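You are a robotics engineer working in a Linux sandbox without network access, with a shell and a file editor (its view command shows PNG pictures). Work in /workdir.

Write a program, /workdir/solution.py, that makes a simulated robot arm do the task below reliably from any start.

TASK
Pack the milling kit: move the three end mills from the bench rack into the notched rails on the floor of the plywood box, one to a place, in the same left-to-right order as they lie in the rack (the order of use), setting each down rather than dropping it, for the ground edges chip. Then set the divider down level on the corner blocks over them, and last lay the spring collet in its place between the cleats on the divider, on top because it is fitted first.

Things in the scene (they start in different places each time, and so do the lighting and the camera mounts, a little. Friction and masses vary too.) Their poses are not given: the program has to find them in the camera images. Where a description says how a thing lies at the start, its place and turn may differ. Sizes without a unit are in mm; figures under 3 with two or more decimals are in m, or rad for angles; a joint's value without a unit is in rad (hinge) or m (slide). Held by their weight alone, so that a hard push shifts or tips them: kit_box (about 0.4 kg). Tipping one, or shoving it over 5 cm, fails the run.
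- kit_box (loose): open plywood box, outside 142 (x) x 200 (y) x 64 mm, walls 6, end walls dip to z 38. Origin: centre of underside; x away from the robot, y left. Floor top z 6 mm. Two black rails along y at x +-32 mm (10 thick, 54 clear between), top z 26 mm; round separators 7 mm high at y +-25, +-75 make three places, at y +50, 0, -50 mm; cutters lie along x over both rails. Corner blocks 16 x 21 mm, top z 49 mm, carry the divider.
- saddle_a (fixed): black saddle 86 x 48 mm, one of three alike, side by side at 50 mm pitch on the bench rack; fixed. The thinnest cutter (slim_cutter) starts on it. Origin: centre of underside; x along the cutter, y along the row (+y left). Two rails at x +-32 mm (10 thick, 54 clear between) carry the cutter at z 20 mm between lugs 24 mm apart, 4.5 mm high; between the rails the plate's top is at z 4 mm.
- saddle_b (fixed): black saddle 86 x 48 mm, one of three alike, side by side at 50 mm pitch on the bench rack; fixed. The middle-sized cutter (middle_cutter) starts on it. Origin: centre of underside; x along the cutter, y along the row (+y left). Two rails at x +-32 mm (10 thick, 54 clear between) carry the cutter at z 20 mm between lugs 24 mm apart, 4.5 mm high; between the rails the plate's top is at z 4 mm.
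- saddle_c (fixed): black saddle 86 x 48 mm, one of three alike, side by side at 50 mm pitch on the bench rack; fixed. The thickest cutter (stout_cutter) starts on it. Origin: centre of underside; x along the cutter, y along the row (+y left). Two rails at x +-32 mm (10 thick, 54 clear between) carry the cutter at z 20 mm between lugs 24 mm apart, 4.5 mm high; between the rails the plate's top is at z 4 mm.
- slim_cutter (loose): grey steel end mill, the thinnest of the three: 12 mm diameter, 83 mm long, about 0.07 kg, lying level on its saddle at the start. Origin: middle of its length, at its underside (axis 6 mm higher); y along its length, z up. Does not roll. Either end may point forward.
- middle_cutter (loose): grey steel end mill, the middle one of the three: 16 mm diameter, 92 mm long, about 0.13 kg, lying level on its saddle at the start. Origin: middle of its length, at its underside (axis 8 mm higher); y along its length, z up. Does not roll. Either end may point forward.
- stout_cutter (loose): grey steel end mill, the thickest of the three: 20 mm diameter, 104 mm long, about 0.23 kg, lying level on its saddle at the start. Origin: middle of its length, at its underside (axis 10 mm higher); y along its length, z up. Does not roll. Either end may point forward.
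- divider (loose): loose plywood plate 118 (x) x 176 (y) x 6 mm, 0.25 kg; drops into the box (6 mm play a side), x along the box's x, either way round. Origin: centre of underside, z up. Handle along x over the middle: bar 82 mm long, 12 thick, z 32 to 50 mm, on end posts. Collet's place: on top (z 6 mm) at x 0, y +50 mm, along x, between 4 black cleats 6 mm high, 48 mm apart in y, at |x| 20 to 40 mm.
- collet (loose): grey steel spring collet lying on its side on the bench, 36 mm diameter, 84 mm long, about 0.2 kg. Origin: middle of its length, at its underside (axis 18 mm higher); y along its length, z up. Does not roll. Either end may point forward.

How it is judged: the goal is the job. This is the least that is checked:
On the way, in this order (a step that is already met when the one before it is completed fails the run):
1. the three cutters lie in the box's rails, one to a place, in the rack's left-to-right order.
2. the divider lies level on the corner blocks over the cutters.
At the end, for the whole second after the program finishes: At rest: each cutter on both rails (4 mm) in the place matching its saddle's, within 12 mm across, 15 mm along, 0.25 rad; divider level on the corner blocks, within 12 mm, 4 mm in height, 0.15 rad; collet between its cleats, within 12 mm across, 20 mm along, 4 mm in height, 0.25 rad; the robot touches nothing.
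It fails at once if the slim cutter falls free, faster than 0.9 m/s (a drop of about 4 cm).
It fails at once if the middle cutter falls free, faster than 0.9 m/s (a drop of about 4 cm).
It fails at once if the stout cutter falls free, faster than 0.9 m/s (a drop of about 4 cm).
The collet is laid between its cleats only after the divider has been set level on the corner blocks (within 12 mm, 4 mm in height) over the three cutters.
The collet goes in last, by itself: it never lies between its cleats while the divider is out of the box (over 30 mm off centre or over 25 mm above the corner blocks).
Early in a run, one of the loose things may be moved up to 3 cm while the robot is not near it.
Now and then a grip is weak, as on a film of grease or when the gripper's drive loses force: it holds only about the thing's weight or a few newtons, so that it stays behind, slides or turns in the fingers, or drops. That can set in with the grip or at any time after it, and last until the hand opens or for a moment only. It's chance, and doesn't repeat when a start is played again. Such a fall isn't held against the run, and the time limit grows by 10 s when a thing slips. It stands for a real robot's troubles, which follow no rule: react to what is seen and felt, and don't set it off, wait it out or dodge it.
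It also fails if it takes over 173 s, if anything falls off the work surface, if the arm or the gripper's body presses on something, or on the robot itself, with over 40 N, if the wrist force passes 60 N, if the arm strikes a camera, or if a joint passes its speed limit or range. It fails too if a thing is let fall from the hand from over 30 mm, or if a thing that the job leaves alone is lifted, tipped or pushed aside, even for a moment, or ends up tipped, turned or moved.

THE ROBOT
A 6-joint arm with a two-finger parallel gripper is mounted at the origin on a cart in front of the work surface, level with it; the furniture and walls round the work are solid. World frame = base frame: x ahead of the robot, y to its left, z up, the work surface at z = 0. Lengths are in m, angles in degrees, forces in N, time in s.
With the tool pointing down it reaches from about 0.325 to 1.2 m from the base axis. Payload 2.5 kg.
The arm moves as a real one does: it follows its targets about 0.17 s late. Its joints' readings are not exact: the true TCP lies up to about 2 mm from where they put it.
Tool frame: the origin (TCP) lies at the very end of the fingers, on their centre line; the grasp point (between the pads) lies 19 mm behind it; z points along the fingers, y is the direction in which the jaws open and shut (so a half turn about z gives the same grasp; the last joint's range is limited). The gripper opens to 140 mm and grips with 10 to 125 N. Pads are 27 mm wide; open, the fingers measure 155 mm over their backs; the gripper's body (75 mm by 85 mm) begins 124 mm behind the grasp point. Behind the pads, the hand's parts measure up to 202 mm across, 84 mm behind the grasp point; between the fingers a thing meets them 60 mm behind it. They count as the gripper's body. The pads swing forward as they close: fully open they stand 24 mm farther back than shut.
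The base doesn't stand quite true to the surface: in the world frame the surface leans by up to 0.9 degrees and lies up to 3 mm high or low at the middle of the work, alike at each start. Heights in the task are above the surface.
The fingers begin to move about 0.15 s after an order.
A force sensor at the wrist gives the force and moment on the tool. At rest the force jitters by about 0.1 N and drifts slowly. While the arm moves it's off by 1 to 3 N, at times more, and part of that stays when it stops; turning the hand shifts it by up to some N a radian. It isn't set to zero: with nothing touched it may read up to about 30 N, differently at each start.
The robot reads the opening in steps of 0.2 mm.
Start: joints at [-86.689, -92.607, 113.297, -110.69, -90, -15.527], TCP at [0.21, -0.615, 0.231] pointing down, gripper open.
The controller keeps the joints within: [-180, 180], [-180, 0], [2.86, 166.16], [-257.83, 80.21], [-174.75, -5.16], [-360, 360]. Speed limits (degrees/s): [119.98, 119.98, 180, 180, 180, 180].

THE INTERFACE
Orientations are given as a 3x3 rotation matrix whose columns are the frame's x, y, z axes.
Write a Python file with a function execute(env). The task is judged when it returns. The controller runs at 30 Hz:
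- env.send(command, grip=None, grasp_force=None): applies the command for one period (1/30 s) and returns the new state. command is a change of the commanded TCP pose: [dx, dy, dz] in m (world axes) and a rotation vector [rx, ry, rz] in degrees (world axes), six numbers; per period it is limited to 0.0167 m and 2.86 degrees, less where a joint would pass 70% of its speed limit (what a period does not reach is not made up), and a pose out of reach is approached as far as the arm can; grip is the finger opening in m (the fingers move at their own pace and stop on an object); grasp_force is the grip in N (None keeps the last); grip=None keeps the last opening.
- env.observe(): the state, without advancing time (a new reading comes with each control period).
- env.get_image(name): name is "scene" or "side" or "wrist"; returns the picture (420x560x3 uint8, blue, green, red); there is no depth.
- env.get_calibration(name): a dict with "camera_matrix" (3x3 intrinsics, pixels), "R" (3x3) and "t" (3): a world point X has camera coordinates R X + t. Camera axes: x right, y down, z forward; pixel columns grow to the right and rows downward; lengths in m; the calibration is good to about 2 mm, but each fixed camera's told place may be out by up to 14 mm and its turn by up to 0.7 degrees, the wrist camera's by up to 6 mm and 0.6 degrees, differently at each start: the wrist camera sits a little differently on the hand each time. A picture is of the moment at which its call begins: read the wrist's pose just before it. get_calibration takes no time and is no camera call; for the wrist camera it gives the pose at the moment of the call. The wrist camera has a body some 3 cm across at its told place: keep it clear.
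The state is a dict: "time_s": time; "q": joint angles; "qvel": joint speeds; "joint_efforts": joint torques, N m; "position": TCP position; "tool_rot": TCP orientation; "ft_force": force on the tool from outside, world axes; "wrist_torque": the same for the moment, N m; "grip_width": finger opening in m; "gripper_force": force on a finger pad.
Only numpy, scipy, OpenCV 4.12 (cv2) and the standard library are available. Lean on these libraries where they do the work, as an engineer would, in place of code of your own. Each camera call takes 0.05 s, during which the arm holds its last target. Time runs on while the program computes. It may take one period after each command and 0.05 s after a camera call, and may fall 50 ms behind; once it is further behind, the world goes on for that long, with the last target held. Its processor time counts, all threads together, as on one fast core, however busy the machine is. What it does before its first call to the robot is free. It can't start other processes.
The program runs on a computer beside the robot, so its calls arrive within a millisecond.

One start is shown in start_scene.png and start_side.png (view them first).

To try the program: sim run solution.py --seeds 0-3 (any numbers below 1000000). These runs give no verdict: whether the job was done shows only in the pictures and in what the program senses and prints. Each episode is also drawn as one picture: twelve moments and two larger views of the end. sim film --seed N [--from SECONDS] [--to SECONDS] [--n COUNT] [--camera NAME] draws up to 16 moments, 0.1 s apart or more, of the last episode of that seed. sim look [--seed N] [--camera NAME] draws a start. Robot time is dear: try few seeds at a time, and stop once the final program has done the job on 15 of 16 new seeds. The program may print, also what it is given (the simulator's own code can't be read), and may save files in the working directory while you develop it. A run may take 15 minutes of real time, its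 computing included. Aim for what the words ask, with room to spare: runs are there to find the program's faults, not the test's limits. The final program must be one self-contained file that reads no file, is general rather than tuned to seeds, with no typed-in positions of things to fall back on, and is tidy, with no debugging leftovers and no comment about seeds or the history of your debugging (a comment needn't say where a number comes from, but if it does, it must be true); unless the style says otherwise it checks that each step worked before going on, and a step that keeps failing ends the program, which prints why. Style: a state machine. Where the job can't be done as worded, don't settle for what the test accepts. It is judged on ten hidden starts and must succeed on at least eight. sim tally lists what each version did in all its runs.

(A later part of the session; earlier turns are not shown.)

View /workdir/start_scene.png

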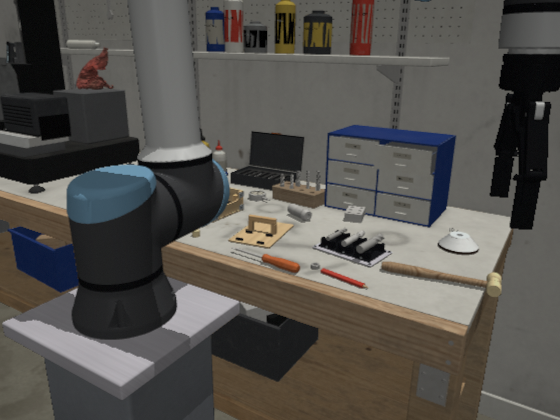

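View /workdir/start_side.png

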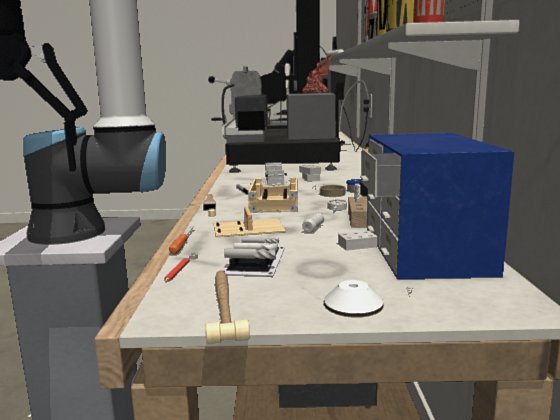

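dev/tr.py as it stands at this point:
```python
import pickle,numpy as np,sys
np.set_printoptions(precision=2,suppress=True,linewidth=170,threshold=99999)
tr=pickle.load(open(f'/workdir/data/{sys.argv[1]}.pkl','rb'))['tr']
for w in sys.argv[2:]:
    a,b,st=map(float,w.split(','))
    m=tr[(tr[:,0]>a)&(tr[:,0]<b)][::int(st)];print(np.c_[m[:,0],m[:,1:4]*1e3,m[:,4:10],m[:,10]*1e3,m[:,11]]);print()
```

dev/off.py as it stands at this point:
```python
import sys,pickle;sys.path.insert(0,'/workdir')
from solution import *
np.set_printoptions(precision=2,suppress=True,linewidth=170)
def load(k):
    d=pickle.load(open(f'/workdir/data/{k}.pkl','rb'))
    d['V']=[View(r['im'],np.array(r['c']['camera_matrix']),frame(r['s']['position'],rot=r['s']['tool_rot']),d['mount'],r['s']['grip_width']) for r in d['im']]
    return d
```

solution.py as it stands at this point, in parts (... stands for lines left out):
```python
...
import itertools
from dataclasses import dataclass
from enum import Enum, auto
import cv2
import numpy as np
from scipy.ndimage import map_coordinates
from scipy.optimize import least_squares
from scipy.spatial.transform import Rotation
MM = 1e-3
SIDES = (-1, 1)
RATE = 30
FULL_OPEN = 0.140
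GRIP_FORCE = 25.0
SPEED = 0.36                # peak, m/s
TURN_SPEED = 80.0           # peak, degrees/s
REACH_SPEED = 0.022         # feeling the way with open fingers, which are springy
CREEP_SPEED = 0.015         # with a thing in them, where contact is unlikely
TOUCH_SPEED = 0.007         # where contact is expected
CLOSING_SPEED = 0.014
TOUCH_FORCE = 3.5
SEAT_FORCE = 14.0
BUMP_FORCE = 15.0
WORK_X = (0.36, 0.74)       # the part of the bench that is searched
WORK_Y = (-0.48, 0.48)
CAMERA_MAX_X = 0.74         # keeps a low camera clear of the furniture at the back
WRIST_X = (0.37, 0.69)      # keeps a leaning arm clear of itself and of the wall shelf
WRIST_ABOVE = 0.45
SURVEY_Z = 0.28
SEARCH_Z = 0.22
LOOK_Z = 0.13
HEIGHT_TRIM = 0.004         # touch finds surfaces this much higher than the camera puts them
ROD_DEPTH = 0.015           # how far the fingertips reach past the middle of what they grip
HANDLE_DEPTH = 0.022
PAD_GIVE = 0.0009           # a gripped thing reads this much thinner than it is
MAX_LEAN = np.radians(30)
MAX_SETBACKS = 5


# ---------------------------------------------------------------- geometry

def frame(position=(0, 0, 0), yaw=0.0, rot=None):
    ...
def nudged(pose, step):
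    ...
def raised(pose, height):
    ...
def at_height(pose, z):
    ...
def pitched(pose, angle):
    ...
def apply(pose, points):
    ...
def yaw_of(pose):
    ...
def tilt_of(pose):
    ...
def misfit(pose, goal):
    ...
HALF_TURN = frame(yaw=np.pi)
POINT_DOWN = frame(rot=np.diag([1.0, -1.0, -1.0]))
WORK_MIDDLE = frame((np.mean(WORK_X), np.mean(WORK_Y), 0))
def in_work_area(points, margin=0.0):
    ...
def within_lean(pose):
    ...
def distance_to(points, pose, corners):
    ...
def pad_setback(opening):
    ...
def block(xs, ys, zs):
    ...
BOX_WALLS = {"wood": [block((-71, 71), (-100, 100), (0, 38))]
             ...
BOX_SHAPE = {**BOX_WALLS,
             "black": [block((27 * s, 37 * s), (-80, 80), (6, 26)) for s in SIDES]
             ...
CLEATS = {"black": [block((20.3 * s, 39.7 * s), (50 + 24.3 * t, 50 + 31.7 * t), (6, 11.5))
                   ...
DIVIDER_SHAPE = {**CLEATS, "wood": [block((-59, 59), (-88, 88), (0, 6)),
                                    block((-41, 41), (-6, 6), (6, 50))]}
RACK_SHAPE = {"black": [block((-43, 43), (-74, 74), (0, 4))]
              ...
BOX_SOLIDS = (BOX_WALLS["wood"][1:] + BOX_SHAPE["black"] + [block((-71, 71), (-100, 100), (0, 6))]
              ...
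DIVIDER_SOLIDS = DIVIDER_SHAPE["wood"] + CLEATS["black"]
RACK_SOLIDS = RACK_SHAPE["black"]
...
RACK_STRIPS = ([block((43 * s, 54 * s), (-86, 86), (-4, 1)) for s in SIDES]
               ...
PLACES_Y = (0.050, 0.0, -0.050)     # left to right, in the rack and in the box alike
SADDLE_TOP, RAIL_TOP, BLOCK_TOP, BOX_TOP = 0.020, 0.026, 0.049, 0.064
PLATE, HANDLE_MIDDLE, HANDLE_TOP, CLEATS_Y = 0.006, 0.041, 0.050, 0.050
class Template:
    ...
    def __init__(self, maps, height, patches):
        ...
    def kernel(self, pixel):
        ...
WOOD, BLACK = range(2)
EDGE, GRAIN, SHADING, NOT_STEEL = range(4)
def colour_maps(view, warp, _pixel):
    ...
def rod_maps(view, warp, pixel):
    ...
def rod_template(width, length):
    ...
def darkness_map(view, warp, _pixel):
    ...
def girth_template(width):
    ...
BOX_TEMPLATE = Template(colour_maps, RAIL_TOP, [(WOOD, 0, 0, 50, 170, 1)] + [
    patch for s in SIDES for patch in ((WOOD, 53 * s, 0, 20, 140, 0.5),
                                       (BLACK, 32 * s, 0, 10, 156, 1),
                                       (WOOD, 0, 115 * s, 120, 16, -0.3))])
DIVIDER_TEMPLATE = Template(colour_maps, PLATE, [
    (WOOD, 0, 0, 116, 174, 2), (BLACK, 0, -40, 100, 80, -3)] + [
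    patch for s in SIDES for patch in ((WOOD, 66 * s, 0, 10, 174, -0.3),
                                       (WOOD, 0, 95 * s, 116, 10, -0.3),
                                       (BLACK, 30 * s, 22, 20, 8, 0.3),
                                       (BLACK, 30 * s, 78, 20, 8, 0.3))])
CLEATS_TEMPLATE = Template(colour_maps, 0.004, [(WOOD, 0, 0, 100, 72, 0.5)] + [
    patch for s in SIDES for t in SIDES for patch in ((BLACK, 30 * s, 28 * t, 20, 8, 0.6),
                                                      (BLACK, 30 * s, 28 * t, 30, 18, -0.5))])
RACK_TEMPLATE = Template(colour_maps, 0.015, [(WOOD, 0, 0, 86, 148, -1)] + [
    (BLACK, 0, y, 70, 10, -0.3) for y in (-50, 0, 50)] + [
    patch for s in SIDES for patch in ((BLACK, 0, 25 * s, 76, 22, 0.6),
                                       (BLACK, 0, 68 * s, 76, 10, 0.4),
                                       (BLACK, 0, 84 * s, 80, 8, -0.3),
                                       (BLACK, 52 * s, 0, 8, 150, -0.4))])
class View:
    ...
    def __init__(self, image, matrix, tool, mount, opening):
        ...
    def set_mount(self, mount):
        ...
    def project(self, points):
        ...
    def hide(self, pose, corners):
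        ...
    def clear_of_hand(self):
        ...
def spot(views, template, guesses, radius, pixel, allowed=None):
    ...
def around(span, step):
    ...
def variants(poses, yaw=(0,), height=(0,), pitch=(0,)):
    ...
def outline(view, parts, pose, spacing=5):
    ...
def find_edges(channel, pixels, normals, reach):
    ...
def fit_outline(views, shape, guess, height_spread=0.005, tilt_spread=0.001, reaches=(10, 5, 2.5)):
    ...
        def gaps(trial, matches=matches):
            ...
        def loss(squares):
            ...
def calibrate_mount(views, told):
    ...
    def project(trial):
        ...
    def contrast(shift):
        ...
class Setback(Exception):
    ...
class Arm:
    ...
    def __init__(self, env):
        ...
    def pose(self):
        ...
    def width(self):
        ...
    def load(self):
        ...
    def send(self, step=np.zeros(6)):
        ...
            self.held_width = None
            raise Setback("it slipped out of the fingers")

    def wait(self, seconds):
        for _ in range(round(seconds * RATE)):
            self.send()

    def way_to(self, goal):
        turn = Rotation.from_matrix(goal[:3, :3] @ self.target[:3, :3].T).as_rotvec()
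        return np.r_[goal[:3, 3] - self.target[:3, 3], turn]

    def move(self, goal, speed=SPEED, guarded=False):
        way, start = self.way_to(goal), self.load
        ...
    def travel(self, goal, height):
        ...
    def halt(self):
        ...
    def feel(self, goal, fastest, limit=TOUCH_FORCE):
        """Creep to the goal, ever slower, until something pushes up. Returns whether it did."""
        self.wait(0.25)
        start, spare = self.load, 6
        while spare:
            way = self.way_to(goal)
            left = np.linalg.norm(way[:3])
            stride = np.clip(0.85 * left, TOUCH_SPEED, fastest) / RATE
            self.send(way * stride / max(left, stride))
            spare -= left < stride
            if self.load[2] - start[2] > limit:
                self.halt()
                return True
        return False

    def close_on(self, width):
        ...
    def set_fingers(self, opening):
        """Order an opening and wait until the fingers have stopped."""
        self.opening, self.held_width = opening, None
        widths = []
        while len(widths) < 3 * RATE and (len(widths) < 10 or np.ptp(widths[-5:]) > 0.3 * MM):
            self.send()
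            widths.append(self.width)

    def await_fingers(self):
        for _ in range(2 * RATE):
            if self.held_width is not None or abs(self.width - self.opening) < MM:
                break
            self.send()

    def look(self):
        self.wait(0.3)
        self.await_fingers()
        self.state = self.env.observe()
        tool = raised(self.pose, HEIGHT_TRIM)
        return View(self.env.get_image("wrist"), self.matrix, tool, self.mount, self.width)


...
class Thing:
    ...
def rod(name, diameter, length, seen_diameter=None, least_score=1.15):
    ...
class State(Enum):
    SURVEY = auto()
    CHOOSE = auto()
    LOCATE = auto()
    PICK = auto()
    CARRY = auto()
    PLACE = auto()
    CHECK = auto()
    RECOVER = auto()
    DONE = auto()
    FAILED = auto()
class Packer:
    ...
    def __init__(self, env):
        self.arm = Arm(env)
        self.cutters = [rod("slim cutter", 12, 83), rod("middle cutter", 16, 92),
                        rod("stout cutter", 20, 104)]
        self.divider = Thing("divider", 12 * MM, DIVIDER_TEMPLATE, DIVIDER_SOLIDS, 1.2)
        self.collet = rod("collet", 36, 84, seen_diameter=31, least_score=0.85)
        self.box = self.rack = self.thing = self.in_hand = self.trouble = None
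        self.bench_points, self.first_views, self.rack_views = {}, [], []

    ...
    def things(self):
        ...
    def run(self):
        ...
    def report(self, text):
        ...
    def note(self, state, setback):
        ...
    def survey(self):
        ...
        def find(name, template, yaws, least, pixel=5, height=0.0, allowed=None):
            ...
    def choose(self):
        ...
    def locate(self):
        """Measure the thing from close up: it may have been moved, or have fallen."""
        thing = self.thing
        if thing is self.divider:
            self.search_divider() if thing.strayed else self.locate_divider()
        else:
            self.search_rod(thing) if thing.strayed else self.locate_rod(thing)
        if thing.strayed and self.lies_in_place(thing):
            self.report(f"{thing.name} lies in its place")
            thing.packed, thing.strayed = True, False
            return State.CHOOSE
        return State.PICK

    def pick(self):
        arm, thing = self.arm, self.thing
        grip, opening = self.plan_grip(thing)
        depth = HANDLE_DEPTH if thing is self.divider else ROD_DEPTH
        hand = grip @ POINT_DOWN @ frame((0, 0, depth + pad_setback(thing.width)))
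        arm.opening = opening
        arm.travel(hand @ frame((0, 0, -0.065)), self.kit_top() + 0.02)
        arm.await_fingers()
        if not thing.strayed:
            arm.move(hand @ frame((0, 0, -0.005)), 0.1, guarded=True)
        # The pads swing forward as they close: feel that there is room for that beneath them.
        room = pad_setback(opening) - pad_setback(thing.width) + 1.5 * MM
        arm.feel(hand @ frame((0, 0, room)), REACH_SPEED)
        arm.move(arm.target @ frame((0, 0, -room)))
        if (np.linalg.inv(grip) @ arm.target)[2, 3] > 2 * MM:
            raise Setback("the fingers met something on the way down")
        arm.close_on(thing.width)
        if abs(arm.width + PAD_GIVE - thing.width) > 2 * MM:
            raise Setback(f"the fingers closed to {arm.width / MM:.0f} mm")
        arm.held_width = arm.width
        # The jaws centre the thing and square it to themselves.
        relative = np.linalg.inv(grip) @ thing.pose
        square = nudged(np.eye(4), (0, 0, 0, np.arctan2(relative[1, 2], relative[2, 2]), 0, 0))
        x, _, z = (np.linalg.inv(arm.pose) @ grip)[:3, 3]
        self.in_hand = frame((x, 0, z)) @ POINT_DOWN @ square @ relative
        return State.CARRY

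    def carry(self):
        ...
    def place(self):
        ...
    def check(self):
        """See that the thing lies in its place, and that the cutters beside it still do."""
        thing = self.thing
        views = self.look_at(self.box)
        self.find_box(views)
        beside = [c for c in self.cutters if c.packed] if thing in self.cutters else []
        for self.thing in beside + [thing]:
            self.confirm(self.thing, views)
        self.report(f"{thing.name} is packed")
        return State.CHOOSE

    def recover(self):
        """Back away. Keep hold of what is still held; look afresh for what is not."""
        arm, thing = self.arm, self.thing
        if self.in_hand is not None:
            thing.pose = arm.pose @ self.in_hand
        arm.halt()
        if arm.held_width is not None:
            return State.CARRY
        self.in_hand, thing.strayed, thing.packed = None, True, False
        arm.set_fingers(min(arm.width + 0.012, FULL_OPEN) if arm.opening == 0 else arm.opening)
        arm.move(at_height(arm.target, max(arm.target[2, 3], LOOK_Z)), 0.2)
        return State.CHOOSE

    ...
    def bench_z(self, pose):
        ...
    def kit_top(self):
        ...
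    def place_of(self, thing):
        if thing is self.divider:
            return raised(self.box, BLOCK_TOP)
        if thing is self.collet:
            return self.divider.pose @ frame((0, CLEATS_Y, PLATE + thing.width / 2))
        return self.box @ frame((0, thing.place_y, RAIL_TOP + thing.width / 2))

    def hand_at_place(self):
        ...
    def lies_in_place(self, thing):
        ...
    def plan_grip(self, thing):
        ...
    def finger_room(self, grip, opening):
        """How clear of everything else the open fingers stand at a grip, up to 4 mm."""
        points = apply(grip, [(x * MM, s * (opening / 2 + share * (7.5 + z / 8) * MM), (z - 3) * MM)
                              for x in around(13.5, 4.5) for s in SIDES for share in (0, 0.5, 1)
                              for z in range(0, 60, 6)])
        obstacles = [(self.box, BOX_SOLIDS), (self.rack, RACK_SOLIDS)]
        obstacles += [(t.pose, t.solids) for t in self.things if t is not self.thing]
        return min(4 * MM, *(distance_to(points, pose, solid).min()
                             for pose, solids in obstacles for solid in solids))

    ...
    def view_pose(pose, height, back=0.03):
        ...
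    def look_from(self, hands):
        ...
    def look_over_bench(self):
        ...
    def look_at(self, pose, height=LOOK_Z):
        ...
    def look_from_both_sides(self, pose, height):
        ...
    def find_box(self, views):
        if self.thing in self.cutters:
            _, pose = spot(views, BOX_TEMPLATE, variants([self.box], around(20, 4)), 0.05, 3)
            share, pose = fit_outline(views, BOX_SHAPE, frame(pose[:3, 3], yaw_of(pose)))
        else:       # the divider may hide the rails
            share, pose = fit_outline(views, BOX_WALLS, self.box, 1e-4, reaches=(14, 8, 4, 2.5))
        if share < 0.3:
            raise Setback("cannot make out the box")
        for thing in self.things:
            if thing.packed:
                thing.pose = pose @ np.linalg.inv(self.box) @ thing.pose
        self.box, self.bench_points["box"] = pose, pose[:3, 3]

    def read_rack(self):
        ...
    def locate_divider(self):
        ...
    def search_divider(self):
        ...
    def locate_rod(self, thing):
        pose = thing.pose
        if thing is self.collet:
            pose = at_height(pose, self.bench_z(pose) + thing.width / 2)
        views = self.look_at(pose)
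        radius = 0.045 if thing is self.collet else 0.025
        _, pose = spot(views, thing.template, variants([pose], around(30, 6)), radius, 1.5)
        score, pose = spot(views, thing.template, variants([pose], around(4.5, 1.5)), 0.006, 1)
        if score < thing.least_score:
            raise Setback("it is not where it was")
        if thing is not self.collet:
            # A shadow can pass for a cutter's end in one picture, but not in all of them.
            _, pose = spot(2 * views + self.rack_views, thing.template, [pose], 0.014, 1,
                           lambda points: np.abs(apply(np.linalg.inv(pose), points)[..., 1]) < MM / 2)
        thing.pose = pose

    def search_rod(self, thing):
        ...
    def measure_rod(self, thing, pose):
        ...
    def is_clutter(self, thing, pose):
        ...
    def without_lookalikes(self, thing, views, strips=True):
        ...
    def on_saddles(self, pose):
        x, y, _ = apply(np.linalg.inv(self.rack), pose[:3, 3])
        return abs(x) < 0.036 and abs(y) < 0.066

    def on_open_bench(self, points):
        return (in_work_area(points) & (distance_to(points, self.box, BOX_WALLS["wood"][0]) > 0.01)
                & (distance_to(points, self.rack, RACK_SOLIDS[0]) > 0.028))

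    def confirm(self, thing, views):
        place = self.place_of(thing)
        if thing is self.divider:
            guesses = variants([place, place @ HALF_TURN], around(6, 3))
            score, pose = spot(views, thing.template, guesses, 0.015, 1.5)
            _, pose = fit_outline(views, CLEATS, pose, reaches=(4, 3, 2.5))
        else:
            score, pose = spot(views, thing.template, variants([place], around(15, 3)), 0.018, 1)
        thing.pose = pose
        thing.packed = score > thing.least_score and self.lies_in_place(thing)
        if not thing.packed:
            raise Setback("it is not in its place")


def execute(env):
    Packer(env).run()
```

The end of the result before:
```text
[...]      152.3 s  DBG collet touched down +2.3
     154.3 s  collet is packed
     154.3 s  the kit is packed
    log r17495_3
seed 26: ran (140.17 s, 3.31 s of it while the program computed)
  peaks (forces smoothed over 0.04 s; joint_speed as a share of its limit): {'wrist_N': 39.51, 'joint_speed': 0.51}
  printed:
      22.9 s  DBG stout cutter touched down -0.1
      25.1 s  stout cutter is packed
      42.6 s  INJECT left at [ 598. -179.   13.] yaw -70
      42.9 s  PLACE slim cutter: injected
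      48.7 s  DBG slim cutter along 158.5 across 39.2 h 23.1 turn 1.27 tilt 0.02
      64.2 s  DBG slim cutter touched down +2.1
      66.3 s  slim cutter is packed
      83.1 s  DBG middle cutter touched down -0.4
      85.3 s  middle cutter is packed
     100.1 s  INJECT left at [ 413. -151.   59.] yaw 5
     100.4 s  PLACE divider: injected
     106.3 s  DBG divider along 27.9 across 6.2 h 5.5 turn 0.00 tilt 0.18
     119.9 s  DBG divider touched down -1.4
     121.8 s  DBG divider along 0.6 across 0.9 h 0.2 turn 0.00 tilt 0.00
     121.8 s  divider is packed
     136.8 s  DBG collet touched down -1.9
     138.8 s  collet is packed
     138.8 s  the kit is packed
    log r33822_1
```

```bash
cd /workdir; python3 dev/tr.py r17495_3 93.3,95.6,3; echo collet scores; for f in data/r*.log; do grep -A1 "r0.045 px1.5" $f | grep "n7 " | awk '{printf "%s ",$7}'; done; echo; for f in data/r*.log; do grep "r0.48 px2.5" $f | awk '{printf "%s ",$7}'; done; echo; echo fits; grep -h "fit ->" data/r*.log | awk '{print $4}' | sort -n | head -5 | xargs; cd dev; cat > cl.py <<'E'
from off import *
d=load('r33822_1')
i=[i for i,r in enumerate(d['im']) if r['thing']=='collet' and r['in_hand'] is not None][0];v=d['V'][i]
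ims=[]
for x in (.0135,):
    A=v.tool@np.array([[0,0,x],[.00025,0,-.1],[0,-.00025,.01],[0,0,1]])
    im=cv2.warpPerspective(d['im'][i]['im'],v.projection@A,(800,480),flags=cv2.INTER_CUBIC|cv2.WARP_INVERSE_MAP)
    for a in range(0,800,40): cv2.line(im,(a,0),(a,480),(0,0,255),1)
    for a in range(0,480,40): cv2.line(im,(0,a),(800,a),(0,0,255),1)
cv2.imwrite('../pics/v.png',im)
E
python3 cl.py
```

View /workdir/pics/v.png

```text
[[  93.33  465.99 -148.06    6.13   -3.39   -2.99   15.02    1.27    1.37   -0.06   21.07    7.22]
 [  93.43  466.04 -148.09    6.18   -3.97   -2.57   12.56    1.39    1.6    -0.05   21.07    6.1 ]
 [  93.53  465.96 -148.03    6.28   -1.7    -4.2     6.49    0.84    0.84   -0.06   21.07    3.06]
 [  93.63  465.9  -147.98    6.3    -1.15   -4.7     4.92    0.7     0.61   -0.07   21.07    2.22]
 [  93.73  465.93 -147.99    6.36   -0.6    -4.98    3.76    0.6     0.5    -0.06   21.07    1.72]
 [  93.83  465.84 -147.94    6.64    0.91   -6.07    0.19    0.21    0.     -0.06   21.07    0.  ]
 [  93.93  465.9  -147.95    7.35    0.73   -6.02    0.28    0.2    -0.01   -0.07   21.07    0.  ]
 [  94.03  465.91 -147.96    7.71    0.88   -6.07    0.48    0.19    0.     -0.07   19.69    0.  ]
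 [  94.13  465.87 -147.96    7.83    0.78   -6.1     0.42    0.2     0.01   -0.06   18.78    0.  ]
 [  94.23  465.89 -147.94    7.87    0.89   -5.95    0.33    0.19   -0.01   -0.05   17.4     0.  ]
 [  94.33  465.9  -147.96    7.9     0.86   -5.87    0.4     0.21    0.     -0.06   15.8     0.  ]
 [  94.43  465.89 -147.93    7.9     0.92   -5.94    0.29    0.18    0.     -0.07   14.43    0.  ]
 [  94.53  465.86 -147.94    7.89    0.74   -6.13    0.36    0.18    0.06   -0.06   13.05    0.06]
 [  94.63  465.85 -147.94    7.91   -1.31   -5.11    3.95    0.5     0.75    0.06   11.91    6.32]
 [  94.73  465.82 -147.94    7.96   -3.57   -3.87    8.47    0.91    1.63    0.16   10.99   18.54]
 [  94.83  465.71 -147.92    8.01   -3.25   -4.44    6.      0.65    1.49    0.16   10.53   25.19]
 [  94.93  465.43 -147.79    8.02   -2.43   -5.74    0.79    0.23    1.14    0.04   10.53   24.48]
 [  95.03  465.41 -147.71    8.14   -0.33   -5.4     0.15    0.38    0.4    -0.02   11.91    2.64]
 [  95.13  465.39 -147.7     8.43   -0.05   -5.6    -0.13    0.35    0.28   -0.03   11.91    2.  ]
 [  95.23  465.4  -147.69   10.07   -0.03   -5.67    0.11    0.3     0.18   -0.05   11.91    1.55]
 [  95.33  465.43 -147.7    13.75    1.06   -5.67   -0.13    0.32    0.19   -0.05   11.91    1.93]
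 [  95.43  465.5  -147.77   18.76    0.79   -5.79   -0.04    0.19   -0.     -0.07    9.16    0.07]
 [  95.53  465.66 -147.88   23.37    0.44   -5.72    2.14    0.22    0.03   -0.07    0.      0.  ]]

collet scores
1.63 1.61 1.64 1.15 1.42 1.30 1.20 1.57 1.82 1.81 1.25 1.73 1.81 1.33 1.33 1.51 1.68 
1.48 1.48 1.44 1.07 1.32 1.45 1.07 1.55 1.68 1.68 1.68 1.11 1.17 1.61 1.69 1.69 1.42 1.42 1.39 1.56 
fits
0.54 0.67 0.67 0.67 0.69
```

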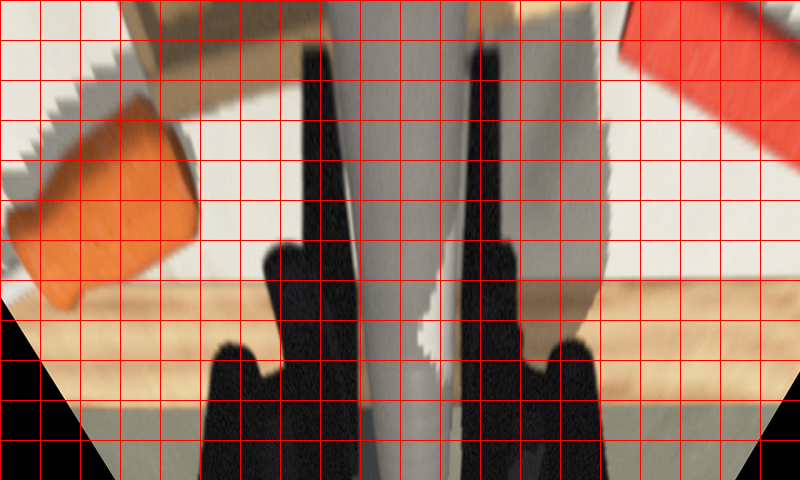

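```bash
cd /workdir; python3 - <<'E'
import re
s=open('solution.py').read()
def rep(a,b,n=1):
    global s
    assert s.count(a)>=1,a
    s=s.replace(a,b)
def cut(a,b,new):
    global s
    i=s.index(a);j=s.index(b,i);s=s[:i]+new+s[j:]
s=re.sub(r'.*self\.report\(f"DBG.*\n','',s)
cut("        points = apply(grip, [(x * MM","        obstacles = [(self.box",'''        points = apply(grip, [(x * MM, s * (opening / 2 + share * thickness * MM), z * MM)
                              for low, high, thickness in FINGER_PROFILE for z in range(low, high, 6)
                              for x in around(13.5, 4.5) for s in SIDES for share in (0, 0.5, 1)])
''')
rep("MAX_LEAN =","FINGER_PROFILE = ((-3, 33, 7.5), (33, 60, 17), (60, 90, 32))    # from, to, thickness above a rod\nMAX_LEAN =")
rep("        if not thing.strayed:\n            arm.move(hand","        if not thing.strayed and thing is not self.collet:      # nothing else lies close by\n            arm.move(hand")
rep("least_score=0.85","least_score=0.9")
rep('''    def way_to(self''','''    def settle(self):
        """Let the arm and the fingers arrive, and take note of any motion that was cut short."""
        self.wait(0.27)
        for _ in range(2 * RATE):
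            if self.held_width is not None or abs(self.width - self.opening) < MM:
                break
            self.send()
        lag = self.way_to(self.pose)
        if np.linalg.norm(lag[:3]) > 2 * MM or np.linalg.norm(lag[3:]) > 0.012:
            self.wait(0.4)
            self.target = self.pose

    def way_to(self''')
cut("    def await_fingers(","    def look(self)","")
rep("        self.wait(0.3)\n        self.await_fingers()\n","        self.settle()\n")
rep("        self.wait(0.25)\n        start, spare","        self.settle()\n        start, spare")
rep('''        arm.await_fingers()
        if not thing.strayed and thing is not self.collet:      # nothing else lies close by
''','''        if not thing.strayed and thing is not self.collet:      # nothing else lies close by
            arm.settle()
''')
cut("        beside = [c for c","    def recover(",'''        beside = [c for c in self.cutters if c.packed] if thing in self.cutters else []
        for other in beside:
            if not self.confirm(other, views):
                self.report(f"{other.name} has been knocked out of its place")
                other.packed, other.strayed = False, True
        if not self.confirm(thing, views):
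            raise Setback("it is not in its place")
        thing.packed = True
        self.report(f"{thing.name} is packed")
        return State.CHOOSE

''')
cut("        thing.pose = pose\n        thing.packed = score","\n\ndef execute",'''        thing.pose = pose
        return score > thing.least_score and self.lies_in_place(thing)
''')
rep('''    def confirm(self, thing, views):
''','''    def confirm(self, thing, views):
        """Whether the thing shows in its place."""
''')
cut("        if thing is self.divider:\n            self.search_divider() if","        return State.PICK",'''        if not thing.strayed:
            self.locate_divider() if thing is self.divider else self.locate_rod(thing)
            return State.PICK
        self.search_divider() if thing is self.divider else self.search_rod(thing)
        if self.lies_in_place(thing):
            self.report(f"{thing.name} is found in its place")
            thing.packed, thing.strayed = True, False
            return State.CHOOSE
''')
rep('''            self.locate_divider() if thing is self.divider else self.locate_rod(thing)
            return State.PICK
        self.search_divider() if thing is self.divider else self.search_rod(thing)
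        if self.lies_in_place(thing):
''','''XX''')
rep('''        if not thing.strayed:
XX''','''        if thing is self.divider and thing.strayed:
            self.search_divider()
        elif thing is self.divider:
            self.locate_divider()
        elif thing.strayed:
            self.search_rod(thing)
        else:
            self.locate_rod(thing)
        if thing.strayed and self.lies_in_place(thing):
''')
open('solution.py','w').write(s)
E
cat >> dev/wrap.py <<'E'
_lip=Packer.lies_in_place
def _l(s,t):
    LOG.append(f"{_E.t:6.1f} ** DBG {t.name} misfit {np.round(misfit(t.pose,s.place_of(t))*1e3,1)} tilt {tilt_of(t.pose):.2f}");return _lip(s,t)
Packer.lies_in_place=_l
E
cat solution.py
```

```text
"""Pack the milling kit: three cutters, the divider over them, the collet on top.

Everything is measured with the wrist camera, whose mount is first corrected against the
fingertips. A thing is spotted by template matching in rectified pictures; the box, rack and
divider are then refined by fitting their outlines. Things are set down by touch.

The state machine (class Packer):

    SURVEY -> CHOOSE -> LOCATE -> PICK -> CARRY -> PLACE -> CHECK -> CHOOSE ... -> DONE

A step that goes wrong raises Setback, which leads through RECOVER back to LOCATE. Too many
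setbacks with one thing end the program in FAILED, with the reason printed.

Poses are 4x4 matrices in metres; shapes and templates are written in millimetres.
"""
import itertools
from dataclasses import dataclass
from enum import Enum, auto

import cv2
import numpy as np
from scipy.ndimage import map_coordinates
from scipy.optimize import least_squares
from scipy.spatial.transform import Rotation

MM = 1e-3
SIDES = (-1, 1)
RATE = 30

FULL_OPEN = 0.140
GRIP_FORCE = 25.0
SPEED = 0.36                # peak, m/s
TURN_SPEED = 80.0           # peak, degrees/s
REACH_SPEED = 0.022         # feeling the way with open fingers, which are springy
CREEP_SPEED = 0.015         # with a thing in them, where contact is unlikely
TOUCH_SPEED = 0.007         # where contact is expected
CLOSING_SPEED = 0.014
TOUCH_FORCE = 3.5
SEAT_FORCE = 14.0
BUMP_FORCE = 15.0

WORK_X = (0.36, 0.74)       # the part of the bench that is searched
WORK_Y = (-0.48, 0.48)
CAMERA_MAX_X = 0.74         # keeps a low camera clear of the furniture at the back
WRIST_X = (0.37, 0.69)      # keeps a leaning arm clear of itself and of the wall shelf
WRIST_ABOVE = 0.45
SURVEY_Z = 0.28
SEARCH_Z = 0.22
LOOK_Z = 0.13
HEIGHT_TRIM = 0.004         # touch finds surfaces this much higher than the camera puts them
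ROD_DEPTH = 0.015           # how far the fingertips reach past the middle of what they grip
HANDLE_DEPTH = 0.022
PAD_GIVE = 0.0009           # a gripped thing reads this much thinner than it is
FINGER_PROFILE = ((-3, 33, 7.5), (33, 60, 17), (60, 90, 32))    # from, to, thickness above a rod
MAX_LEAN = np.radians(30)
MAX_SETBACKS = 5


# ---------------------------------------------------------------- geometry

def frame(position=(0, 0, 0), yaw=0.0, rot=None):
    pose = np.eye(4)
    pose[:3, :3] = cv2.Rodrigues(np.array([0.0, 0.0, yaw]))[0] if rot is None else rot
    pose[:3, 3] = position
    return pose


def nudged(pose, step):
    """The pose shifted by step[:3] and turned in place by the rotation vector step[3:]."""
    turn = cv2.Rodrigues(np.array(step[3:], float))[0]
    return frame(pose[:3, 3] + step[:3], rot=turn @ pose[:3, :3])


def raised(pose, height):
    return frame((0, 0, height)) @ pose


def at_height(pose, z):
    return raised(pose, z - pose[2, 3])


def pitched(pose, angle):
    return pose @ frame(rot=cv2.Rodrigues(np.array([0.0, angle, 0.0]))[0])


def apply(pose, points):
    return np.asarray(points) @ pose[:3, :3].T + pose[:3, 3]


def yaw_of(pose):
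    return np.arctan2(pose[1, 0], pose[0, 0])


def tilt_of(pose):
    return np.arccos(min(1.0, abs(pose[2, 2])))


def misfit(pose, goal):
    """Distances along, across and above the goal, and the turn from it, either way round."""
    relative = np.linalg.inv(goal) @ pose
    return np.abs([*relative[:3, 3], (yaw_of(relative) + np.pi / 2) % np.pi - np.pi / 2])


HALF_TURN = frame(yaw=np.pi)
POINT_DOWN = frame(rot=np.diag([1.0, -1.0, -1.0]))
WORK_MIDDLE = frame((np.mean(WORK_X), np.mean(WORK_Y), 0))


def in_work_area(points, margin=0.0):
    low, high = np.array([WORK_X, WORK_Y]).T
    return ((points[..., :2] > low - margin) & (points[..., :2] < high + margin)).all(-1)


def within_lean(pose):
    """The pose, turned towards upright as far as it takes for the hand to stand along its z."""
    axis = np.cross(pose[:3, 2], (0, 0, 1))
    axis /= max(np.linalg.norm(axis), 1e-9)
    for turn in np.linspace(0, tilt_of(pose), 15):
        easier = nudged(pose, (0, 0, 0, *(axis * turn)))
        wrist_x = apply(easier, (0, 0, WRIST_ABOVE))[0]
        if tilt_of(easier) < MAX_LEAN and (WRIST_X[0] < wrist_x < WRIST_X[1] or tilt_of(easier) < 0.03):
            break
    return easier


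def distance_to(points, pose, corners):
    """Signed distance from each point to a block given by its corners in the pose's frame."""
    local = apply(np.linalg.inv(pose), points)
    beyond = np.maximum(corners.min(0) - local, local - corners.max(0))
    return np.linalg.norm(beyond.clip(0), axis=-1) + beyond.max(-1).clip(None, 0)


def pad_setback(opening):
    """How far behind the TCP the fingertips stand: they swing on 100 mm links."""
    return 0.1 - np.sqrt(0.1 ** 2 - (opening / 2 - 5 * MM) ** 2)


# ---------------------------------------------------------------- what things look like

def block(xs, ys, zs):
    return np.array(list(itertools.product(xs, ys, zs))) * MM


# Shapes: convex parts, grouped by the material whose outline shows in a picture.
BOX_WALLS = {"wood": [block((-71, 71), (-100, 100), (0, 38))]
             + [block((65 * s, 71 * s), (-100, 100), (0, 64)) for s in SIDES]
             + [block((49 * s, 71 * s), (94 * t, 100 * t), (0, 64)) for s in SIDES for t in SIDES]}
BOX_SHAPE = {**BOX_WALLS,
             "black": [block((27 * s, 37 * s), (-80, 80), (6, 26)) for s in SIDES]
             + [block((27 * s, 37 * s), (y - 5, y + 5), (26, 31))
                for s in SIDES for y in (-75, -25, 25, 75)]}
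CLEATS = {"black": [block((20.3 * s, 39.7 * s), (50 + 24.3 * t, 50 + 31.7 * t), (6, 11.5))
                   for s in SIDES for t in SIDES]}
DIVIDER_SHAPE = {**CLEATS, "wood": [block((-59, 59), (-88, 88), (0, 6)),
                                    block((-41, 41), (-6, 6), (6, 50))]}
RACK_SHAPE = {"black": [block((-43, 43), (-74, 74), (0, 4))]
              + [block((27 * s, 37 * s), (y - 20, y + 20), (4, 22))
                 for s in SIDES for y in (-50, 0, 50)]}

# Solids that the fingers must miss.
BOX_SOLIDS = (BOX_WALLS["wood"][1:] + BOX_SHAPE["black"] + [block((-71, 71), (-100, 100), (0, 6))]
              + [block((-71, 71), (94 * s, 100 * s), (0, 38)) for s in SIDES]
              + [block((49 * s, 65 * s), (73 * t, 94 * t), (0, 49)) for s in SIDES for t in SIDES])
DIVIDER_SOLIDS = DIVIDER_SHAPE["wood"] + CLEATS["black"]
RACK_SOLIDS = RACK_SHAPE["black"]
# The bright strips round and between the saddles, which could pass for cutters.
RACK_STRIPS = ([block((43 * s, 54 * s), (-86, 86), (-4, 1)) for s in SIDES]
               + [block((-54, 54), (a * s, b * s), (-4, 1)) for s in SIDES for a, b in ((74, 86), (24, 26))])

PLACES_Y = (0.050, 0.0, -0.050)     # left to right, in the rack and in the box alike
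SADDLE_TOP, RAIL_TOP, BLOCK_TOP, BOX_TOP = 0.020, 0.026, 0.049, 0.064
PLATE, HANDLE_MIDDLE, HANDLE_TOP, CLEATS_Y = 0.006, 0.041, 0.050, 0.050


class Template:
    """Weighted rectangles (map, x, y, size in x, size in y, weight) on a plane of a thing."""

    def __init__(self, maps, height, patches):
        self.maps, self.plane, self.patches = maps, frame((0, 0, height)), patches

    def kernel(self, pixel):
        reach = np.max([(abs(x) + a / 2, abs(y) + b / 2) for _, x, y, a, b, _ in self.patches], 0)
        nx, ny = (reach / pixel).astype(int) + 1
        xs, ys = np.arange(-nx, nx + 1) * pixel, np.arange(-ny, ny + 1) * pixel
        kernel = np.zeros((len(ys), len(xs), 1 + max(p[0] for p in self.patches)), np.float32)
        for index, x, y, a, b, weight in self.patches:
            cover = np.outer(np.clip((b / 2 - abs(ys - y)) / pixel + 0.5, 0, 1),
                             np.clip((a / 2 - abs(xs - x)) / pixel + 0.5, 0, 1))
            kernel[..., index] += cover * weight / cover.sum()
        return kernel


WOOD, BLACK = range(2)
EDGE, GRAIN, SHADING, NOT_STEEL = range(4)


def colour_maps(view, warp, _pixel):
    """Where a rectified picture shows wood and where black; and where it shows anything."""
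    wood, black, seen = cv2.split(warp(view.colours))
    return cv2.merge([wood * seen, black * seen]), seen


def rod_maps(view, warp, pixel):
    """How much a rectified picture looks like a steel cylinder lying along its x axis."""
    dark, hue, not_steel, seen = cv2.split(warp(view.tones))
    seen = cv2.erode(seen, None)
    dark_x, dark_y, hue_x, hue_y = [cv2.Sobel(image, -1, dx, 1 - dx, scale=gain / 8 / pixel)
                                    for image, gain in ((dark, 1), (hue, 2)) for dx in (1, 0)]
    along, across = dark_x ** 2 + hue_x ** 2, dark_y ** 2 + hue_y ** 2
    total, parallel = along + across, (across - along) * seen
    return cv2.merge([parallel / (total + 0.02 ** 2), parallel / (total + 0.005 ** 2),
                      seen * dark_y / np.sqrt(total + 0.005 ** 2), seen * not_steel]), seen


def rod_template(width, length):
    """Two straight edges that stop at two ends, with grey darkening towards them."""
    patches = [(GRAIN, 0, 0, length - 4, width - 4, 0.3),
               (NOT_STEEL, 0, 0, length - 4, width - 4, -1.5)]
    for s in SIDES:
        patches += [(EDGE, 0, s * width / 2, length - 4, 2.5, 0.45),
                    (EDGE, s * length / 2, 0, 3, width - 4, -0.2),
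                    (GRAIN, s * (length / 2 - 5), 0, 6, width * 0.9, 0.1),
                    (GRAIN, s * (length / 2 + 5), 0, 6, width * 0.9, -0.1),
                    (SHADING, 0, s * width * 0.27, length - 6, width * 0.22, 0.35 * s)]
        patches += [(EDGE, s * (length / 2 + 10), t * width / 2, 14, 3, -0.08) for t in SIDES]
    return Template(rod_maps, 0.0, patches)


def darkness_map(view, warp, _pixel):
    dark, _, _, seen = cv2.split(warp(view.tones))
    return (dark * seen)[..., None], seen


def girth_template(width):
    """A bright band of just this width on black."""
    return Template(darkness_map, 0.0, [(0, 0, s * (width / 2 + 1.2 * t), 60, 2, t)
                                        for s in SIDES for t in SIDES])


BOX_TEMPLATE = Template(colour_maps, RAIL_TOP, [(WOOD, 0, 0, 50, 170, 1)] + [
    patch for s in SIDES for patch in ((WOOD, 53 * s, 0, 20, 140, 0.5),
                                       (BLACK, 32 * s, 0, 10, 156, 1),
                                       (WOOD, 0, 115 * s, 120, 16, -0.3))])
DIVIDER_TEMPLATE = Template(colour_maps, PLATE, [
    (WOOD, 0, 0, 116, 174, 2), (BLACK, 0, -40, 100, 80, -3)] + [
    patch for s in SIDES for patch in ((WOOD, 66 * s, 0, 10, 174, -0.3),
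                                       (WOOD, 0, 95 * s, 116, 10, -0.3),
                                       (BLACK, 30 * s, 22, 20, 8, 0.3),
                                       (BLACK, 30 * s, 78, 20, 8, 0.3))])
CLEATS_TEMPLATE = Template(colour_maps, 0.004, [(WOOD, 0, 0, 100, 72, 0.5)] + [
    patch for s in SIDES for t in SIDES for patch in ((BLACK, 30 * s, 28 * t, 20, 8, 0.6),
                                                      (BLACK, 30 * s, 28 * t, 30, 18, -0.5))])
RACK_TEMPLATE = Template(colour_maps, 0.015, [(WOOD, 0, 0, 86, 148, -1)] + [
    (BLACK, 0, y, 70, 10, -0.3) for y in (-50, 0, 50)] + [
    patch for s in SIDES for patch in ((BLACK, 0, 25 * s, 76, 22, 0.6),
                                       (BLACK, 0, 68 * s, 76, 10, 0.4),
                                       (BLACK, 0, 84 * s, 80, 8, -0.3),
                                       (BLACK, 52 * s, 0, 8, 150, -0.4))])


# ---------------------------------------------------------------- vision

class View:
    """One wrist picture, its channels and the camera's pose."""

    def __init__(self, image, matrix, tool, mount, opening):
        self.matrix, self.tool, self.opening = matrix, tool, opening
        smooth = cv2.GaussianBlur(image.astype(np.float32), (0, 0), 0.8)
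        blue, green, red = cv2.split(smooth)
        warm, grey = (green + red) / 2, (blue + green + red) / 3
        upper = np.s_[:230:4, ::4]
        level = float(np.percentile(grey[upper], 70))
        ratios = (warm[upper] + 4) / (blue[upper] + 4)
        tint = float(np.percentile(ratios[grey[upper] > 0.55 * level], 15))     # of the bare bench
        hue = np.log((warm + 8) / (blue + 8) / tint)
        dark = -np.log(grey / level + 0.05)
        self.hue, self.dark, self.grey = hue, dark, grey / level
        # For each material, a channel that ignores shadows and one that puts edges true.
        wood = (warm - tint * blue) * (4 / level)
        self.channels = {"wood": (wood, wood), "black": (dark, -2 * self.grey)}
        self.set_mount(mount)

    def set_mount(self, mount):
        self.projection = self.matrix @ np.linalg.inv(self.tool @ mount)[:3]
        self.seen = self.clear_of_hand()
        dark = self.dark
        wood = np.clip((self.hue - 0.17) / 0.15, 0, 1)
        black = np.clip((dark - 0.6) / 0.4, 0, 1) * (1 - wood)
        not_steel = np.maximum(wood, np.clip((dark - 1.1) / 0.4, 0, 1))
        self.colours = cv2.merge([cv2.blur(wood, (3, 3)), cv2.blur(black, (3, 3)), self.seen])
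        self.tones = cv2.merge([dark, self.hue, not_steel, self.seen])

    def project(self, points):
        rays = points @ self.projection[:, :3].T + self.projection[:, 3]
        return rays[:, :2] / rays[:, 2:]

    def hide(self, pose, corners):
        """Leave a convex solid out of any later search for a rod."""
        hull = cv2.convexHull(self.project(apply(pose, corners)).round().astype(np.int32))
        cv2.fillConvexPoly(self.tones, hull, (0, 0, 0, 0))

    def clear_of_hand(self):
        tips = [(15 * MM, s * self.opening / 2, -pad_setback(self.opening)) for s in SIDES]
        (left, top), (right, _) = self.project(apply(self.tool, tips)).astype(int)
        seen = np.zeros(self.hue.shape, np.float32)
        seen[2:top - 2, 2:-2] = 1
        seen[2:top + 110, left + 5:right - 5] = 1
        return seen


def spot(views, template, guesses, radius, pixel, allowed=None):
    """Slide a template about each guessed pose, in its own plane. Returns (score, pose)."""
    kernel, steps, size = template.kernel(pixel), int(radius / pixel / MM), pixel * MM
    nx, ny = kernel.shape[1] // 2 + steps, kernel.shape[0] // 2 + steps
    grid = np.array([[size, 0, -nx * size], [0, size, -ny * size], [0, 0, 0], [0, 0, 1]])
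    slide = np.arange(-steps, steps + 1) * size
    shifts = np.dstack([*np.meshgrid(slide, slide), np.zeros((len(slide), len(slide)))])
    best = (-np.inf, guesses[0])
    for guess in guesses:
        total, count = 0, 0
        for view in views:
            homography = view.projection @ guess @ template.plane @ grid
            maps, seen = template.maps(view, lambda image, h=homography: cv2.warpPerspective(
                image, h, (2 * nx + 1, 2 * ny + 1),
                flags=cv2.INTER_LINEAR | cv2.WARP_INVERSE_MAP), pixel)
            total, count = total + maps, count + seen
        scores = cv2.matchTemplate(total / np.maximum(count, 1)[..., None], kernel, cv2.TM_CCORR)
        if allowed is not None:
            scores[~allowed(apply(guess, shifts))] = -np.inf
        peak = np.unravel_index(scores.argmax(), scores.shape)
< truncated lines 331-745 >
...rm.feel(hand, TOUCH_SPEED, SEAT_FORCE)
        thing.pose, thing.strayed, self.in_hand = arm.pose @ self.in_hand, False, None
        arm.set_fingers(arm.held_width + 0.014)
        arm.move(at_height(arm.target, self.kit_top() + 0.01), 0.2)
        return State.CHECK

    def check(self):
        """See that the thing lies in its place, and that the cutters beside it still do."""
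        thing = self.thing
        views = self.look_at(self.box)
        self.find_box(views)
        beside = [c for c in self.cutters if c.packed] if thing in self.cutters else []
        for other in beside:
            if not self.confirm(other, views):
                self.report(f"{other.name} has been knocked out of its place")
                other.packed, other.strayed = False, True
        if not self.confirm(thing, views):
            raise Setback("it is not in its place")
        thing.packed = True
        self.report(f"{thing.name} is packed")
        return State.CHOOSE

    def recover(self):
        """Back away. Keep hold of what is still held; look afresh for what is not."""
        arm, thing = self.arm, self.thing
        if self.in_hand is not None:
            thing.pose = arm.pose @ self.in_hand
        arm.halt()
        if arm.held_width is not None:
            return State.CARRY
        self.in_hand, thing.strayed, thing.packed = None, True, False
        arm.set_fingers(min(arm.width + 0.012, FULL_OPEN) if arm.opening == 0 else arm.opening)
        arm.move(at_height(arm.target, max(arm.target[2, 3], LOOK_Z)), 0.2)
        return State.CHOOSE

    # ------------------------------------------------------------ where things go

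    def bench_z(self, pose):
        """The bench's height under a pose, from a plane through the heights measured so far."""
        x, y, z = np.array(list(self.bench_points.values()) or [(0.0, 0.0, 0.0)]).T
        rows = np.c_[np.ones(len(z)), x - pose[0, 3], y - pose[1, 3]]
        return np.linalg.solve(rows.T @ rows + np.diag([0, 0.02, 0.02]), rows.T @ z)[0]

    def kit_top(self):
        handle_in_box = self.thing is self.collet or self.divider.strayed
        return self.box[2, 3] + (BLOCK_TOP + HANDLE_TOP if handle_in_box else BOX_TOP)

    def place_of(self, thing):
        if thing is self.divider:
            return raised(self.box, BLOCK_TOP)
        if thing is self.collet:
            return self.divider.pose @ frame((0, CLEATS_Y, PLATE + thing.width / 2))
        return self.box @ frame((0, thing.place_y, RAIL_TOP + thing.width / 2))

    def hand_at_place(self):
        """The hand's pose with the held thing in its place and the camera facing forward."""
        place = self.place_of(self.thing)
        ways = [place @ turn @ np.linalg.inv(self.in_hand) for turn in (np.eye(4), HALF_TURN)]
        return within_lean(max(ways, key=lambda way: way[0, 0]) @ POINT_DOWN) @ POINT_DOWN

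    def lies_in_place(self, thing):
        place = self.place_of(thing)
        along, across, height, turn = misfit(thing.pose, place)
        if thing is self.divider:
            # Near a wall it might rest on the rim: only a measured lean can rule that out.
            play = 7.5 * MM if thing.strayed else 5 * MM
            fits = max(along, across) < play and turn < 0.09 and tilt_of(thing.pose) < 0.05
        else:
            fits = along < 9 * MM and across < 8 * MM and turn < 0.17 and tilt_of(thing.pose) < 0.11
        if not fits or height > 4 * MM:
            return False
        thing.pose = frame((*thing.pose[:2, 3], place[2, 3]), yaw_of(thing.pose))
        return True

    def plan_grip(self, thing):
        """The frame of the spot to grip, and the opening with which to come down on it."""
        if thing is self.divider:
            grip = within_lean(thing.pose @ frame((0, 0, HANDLE_MIDDLE)))
            opening = thing.width + 0.024
        else:
            # Prefer the middle and a wide opening, unless the fingers lack room there.
            options = [(within_lean(thing.pose @ frame((x * MM, 0, 0))), thing.width + gap * MM,
                        0.1 * (abs(x) - gap)) for x in around(24, 6) for gap in (22, 15, 9)]
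            grip, opening, _ = min(options, key=lambda o: o[2] - self.finger_room(*o[:2]) / MM)
        ways = sorted((grip, grip @ HALF_TURN), key=lambda way: -way[0, 0])
        camera_x = apply(ways[0] @ POINT_DOWN, self.arm.mount[:3, 3])[0]
        return ways[int(camera_x > CAMERA_MAX_X)], opening

    def finger_room(self, grip, opening):
        """How clear of everything else the open fingers stand at a grip, up to 4 mm."""
        points = apply(grip, [(x * MM, s * (opening / 2 + share * thickness * MM), z * MM)
                              for low, high, thickness in FINGER_PROFILE for z in range(low, high, 6)
                              for x in around(13.5, 4.5) for s in SIDES for share in (0, 0.5, 1)])
        obstacles = [(self.box, BOX_SOLIDS), (self.rack, RACK_SOLIDS)]
        obstacles += [(t.pose, t.solids) for t in self.things if t is not self.thing]
        return min(4 * MM, *(distance_to(points, pose, solid).min()
                             for pose, solids in obstacles for solid in solids))

    # ------------------------------------------------------------ looking

    @staticmethod
    def view_pose(pose, height, back=0.03):
        """A hand pose from which the camera sees the given spot beyond the fingers."""
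        x = np.clip(pose[0, 3] - back, WORK_X[0], WORK_X[1] - 0.06)
        return frame((x, pose[1, 3], height)) @ POINT_DOWN

    def look_from(self, hands):
        self.arm.opening = FULL_OPEN
        views = []
        for hand in hands:
            self.arm.travel(hand, LOOK_Z - 0.02)
            views.append(self.arm.look())
        return views

    def look_over_bench(self):
        ys = sorted((-0.29, 0.0, 0.29), key=lambda y: y * np.sign(-self.arm.pose[1, 3]))
        return self.look_from([WORK_MIDDLE @ frame((0, y, SURVEY_Z)) @ POINT_DOWN for y in ys])

    def look_at(self, pose, height=LOOK_Z):
        return self.look_from([self.view_pose(pose, height)])

    def look_from_both_sides(self, pose, height):
        middle = self.view_pose(pose, height)
        middle[0, 3] = np.clip(middle[0, 3], WORK_X[0] + 0.04, WORK_X[1] - 0.10)
        aside = frame(yaw=yaw_of(pose))[:3, 1] * 0.045
        return self.look_from([frame(aside * s) @ middle for s in SIDES])

    def find_box(self, views):
        if self.thing in self.cutters:
            _, pose = spot(views, BOX_TEMPLATE, variants([self.box], around(20, 4)), 0.05, 3)
            share, pose = fit_outline(views, BOX_SHAPE, frame(pose[:3, 3], yaw_of(pose)))
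        else:       # the divider may hide the rails
            share, pose = fit_outline(views, BOX_WALLS, self.box, 1e-4, reaches=(14, 8, 4, 2.5))
        if share < 0.3:
            raise Setback("cannot make out the box")
        for thing in self.things:
            if thing.packed:
                thing.pose = pose @ np.linalg.inv(self.box) @ thing.pose
        self.box, self.bench_points["box"] = pose, pose[:3, 3]

    def read_rack(self):
        """Tell which cutter lies on which saddle, and so which place it goes to."""
        views = self.look_at(self.rack)
        self.rack_views = self.first_views + views
        _, rack = spot(views, RACK_TEMPLATE, variants([self.rack], around(9, 3)), 0.02, 2)
        share, self.rack = fit_outline(views, RACK_SHAPE, rack)
        if share < 0.3:
            raise Setback("cannot make out the rack")
        seen = {}
        for cutter, y in itertools.product(self.cutters, PLACES_Y):
            saddle = self.rack @ frame((0, y, SADDLE_TOP + cutter.width / 2))
            seen[cutter, y] = spot(views, girth_template(cutter.width / MM),
                                   variants([saddle], around(4, 2)), 0.006, 1)
        order = max(itertools.permutations(PLACES_Y),
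                    key=lambda ys: sum(seen[pair][0] for pair in zip(self.cutters, ys)))
        for cutter, y in zip(self.cutters, order):
            cutter.place_y, cutter.pose = y, seen[cutter, y][1]
        # Nearest the box first, so that none is carried over another in the rack.
        self.cutters.sort(key=lambda c: np.linalg.norm(c.pose[:2, 3] - self.box[:2, 3]))

    def locate_divider(self):
        divider = self.divider
        views = self.look_at(divider.pose, LOOK_Z + 0.04)
        _, pose = spot(views, divider.template, variants([divider.pose], around(24, 4)), 0.05, 3)
        share, pose = fit_outline(views, DIVIDER_SHAPE, pose)
        if share < 0.4:
            raise Setback("cannot make it out")
        divider.pose, self.bench_points["divider"] = pose, pose[:3, 3]

    def search_divider(self):
        """Find the divider at any height and lean, by its cleats seen from two sides."""
        divider = self.divider
        near = frame((*divider.pose[:2, 3], self.bench_z(divider.pose)))
        views = self.look_at(near, SURVEY_Z)
        _, pose = spot(views, divider.template, variants([near], around(180, 6), (0, 30, 60)), 0.13, 3)
        cleats = frame((0, CLEATS_Y, PLATE))
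        views = self.look_from_both_sides(pose @ frame((0, CLEATS_Y / 2, 0), np.pi / 2), LOOK_Z + 0.07)
        centre = at_height(pose @ cleats, near[2, 3] + PLATE)
        for guesses, radius, pixel in (
                (lambda c: variants([c], around(12, 6), range(0, 90, 8)), 0.03, 2),
                (lambda c: variants([c @ frame(rot=Rotation.from_euler("x", roll, True).as_matrix())
                                     for roll in around(30, 10)], around(4, 4), around(4, 4), around(30, 10)),
                 0.008, 2)):
            _, centre = spot(views, CLEATS_TEMPLATE, guesses(centre), radius, pixel)
        pose = centre @ np.linalg.inv(cleats)
        clear_of_box = np.linalg.norm(pose[:2, 3] - self.box[:2, 3]) > 0.2
        share, pose = fit_outline(views, DIVIDER_SHAPE if clear_of_box else CLEATS, pose,
                                  0.02, 0.2, reaches=(10 if clear_of_box else 4, 4, 2.5))
        if share < 0.3:
            raise Setback("cannot find it")
        divider.pose = pose
        self.find_box(self.look_at(self.box, LOOK_Z + 0.03))

    def locate_rod(self, thing):
        pose = thing.pose
        if thing is self.collet:
            pose = at_height(pose, self.bench_z(pose) + thing.width / 2)
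        views = self.look_at(pose)
        radius = 0.045 if thing is self.collet else 0.025
        _, pose = spot(views, thing.template, variants([pose], around(30, 6)), radius, 1.5)
        score, pose = spot(views, thing.template, variants([pose], around(4.5, 1.5)), 0.006, 1)
        if score < thing.least_score:
            raise Setback("it is not where it was")
        if thing is not self.collet:
            # A shadow can pass for a cutter's end in one picture, but not in all of them.
            _, pose = spot(2 * views + self.rack_views, thing.template, [pose], 0.014, 1,
                           lambda points: np.abs(apply(np.linalg.inv(pose), points)[..., 1]) < MM / 2)
        thing.pose = pose

    def search_rod(self, thing):
        """Find a rod near where it was lost, or else anywhere on the bench."""
        near = frame((*thing.pose[:2, 3], self.bench_z(thing.pose) + thing.width / 2))
        for look, middle, radius, heights in (
                (lambda: self.look_at(near, SEARCH_Z), near, 0.14, (5, 40)),
                (self.look_over_bench, at_height(WORK_MIDDLE, near[2, 3]), WORK_Y[1], (10,))):
            views = self.without_lookalikes(thing, look())
            for _ in range(3):
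                score, pose = spot(views, thing.template, variants([middle], around(90, 6), heights),
                                   radius, 2, lambda points: in_work_area(points, 0.02))
                if score < 0.75 * thing.least_score:
                    break
                if not self.is_clutter(thing, pose) and self.measure_rod(thing, pose):
                    return
                for view in views:
                    view.hide(pose, thing.solids[0])
        raise Setback("cannot find it")

    def measure_rod(self, thing, pose):
        """Get a rod's height and slope from two sides. Returns whether it is there at all."""
        views = self.without_lookalikes(thing, self.look_from_both_sides(pose, LOOK_Z + 0.02),
                                        strips=not self.on_saddles(pose))
        pose = at_height(pose, self.bench_z(pose) + thing.width / 2)
        for yaws, heights, pitches, radius, pixel in (
                (around(6, 6), range(0, 76, 5), around(45, 15), 0.022, 1.5),
                (around(4, 2), around(4, 2), around(10, 5), 0.006, 1),
                (around(1, 1), around(1, 1), around(4, 2), 0.004, 1)):
            guesses = variants([pose], yaws, heights, pitches)
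            score, pose = spot(views, thing.template, guesses, radius, pixel)
        if score > thing.least_score:
            # The shading that is matched lies on the rod's upper side, so it reads high.
            thing.pose = raised(pose, -thing.width / 6)
        return score > thing.least_score

    def is_clutter(self, thing, pose):
        """Whether a match for a lost cutter already showed in the first pictures."""
        if thing is self.collet or self.on_saddles(pose):
            return False
        guesses = variants([at_height(pose, self.bench_z(pose))], around(4, 4), (5, 15, 25))
        return any(spot([view], thing.template, guesses, 0.012, 2)[0] > 0.65 * thing.least_score
                   for view in self.first_views)

    def without_lookalikes(self, thing, views, strips=True):
        solids = [(self.rack, strip) for strip in RACK_STRIPS if strips]
        if thing is not self.collet:        # by its turn the divider hides the cutters
            solids += [(t.pose, t.solids[0]) for t in (*self.cutters, self.collet) if t is not thing]
        for view, (pose, solid) in itertools.product(views, solids):
            view.hide(pose, solid)
        return views

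    def on_saddles(self, pose):
        x, y, _ = apply(np.linalg.inv(self.rack), pose[:3, 3])
        return abs(x) < 0.036 and abs(y) < 0.066

    def on_open_bench(self, points):
        return (in_work_area(points) & (distance_to(points, self.box, BOX_WALLS["wood"][0]) > 0.01)
                & (distance_to(points, self.rack, RACK_SOLIDS[0]) > 0.028))

    def confirm(self, thing, views):
        """Whether the thing shows in its place."""
        place = self.place_of(thing)
        if thing is self.divider:
            guesses = variants([place, place @ HALF_TURN], around(6, 3))
            score, pose = spot(views, thing.template, guesses, 0.015, 1.5)
            _, pose = fit_outline(views, CLEATS, pose, reaches=(4, 3, 2.5))
        else:
            score, pose = spot(views, thing.template, variants([place], around(15, 3)), 0.018, 1)
        thing.pose = pose
        return score > thing.least_score and self.lies_in_place(thing)


def execute(env):
    Packer(env).run()
```

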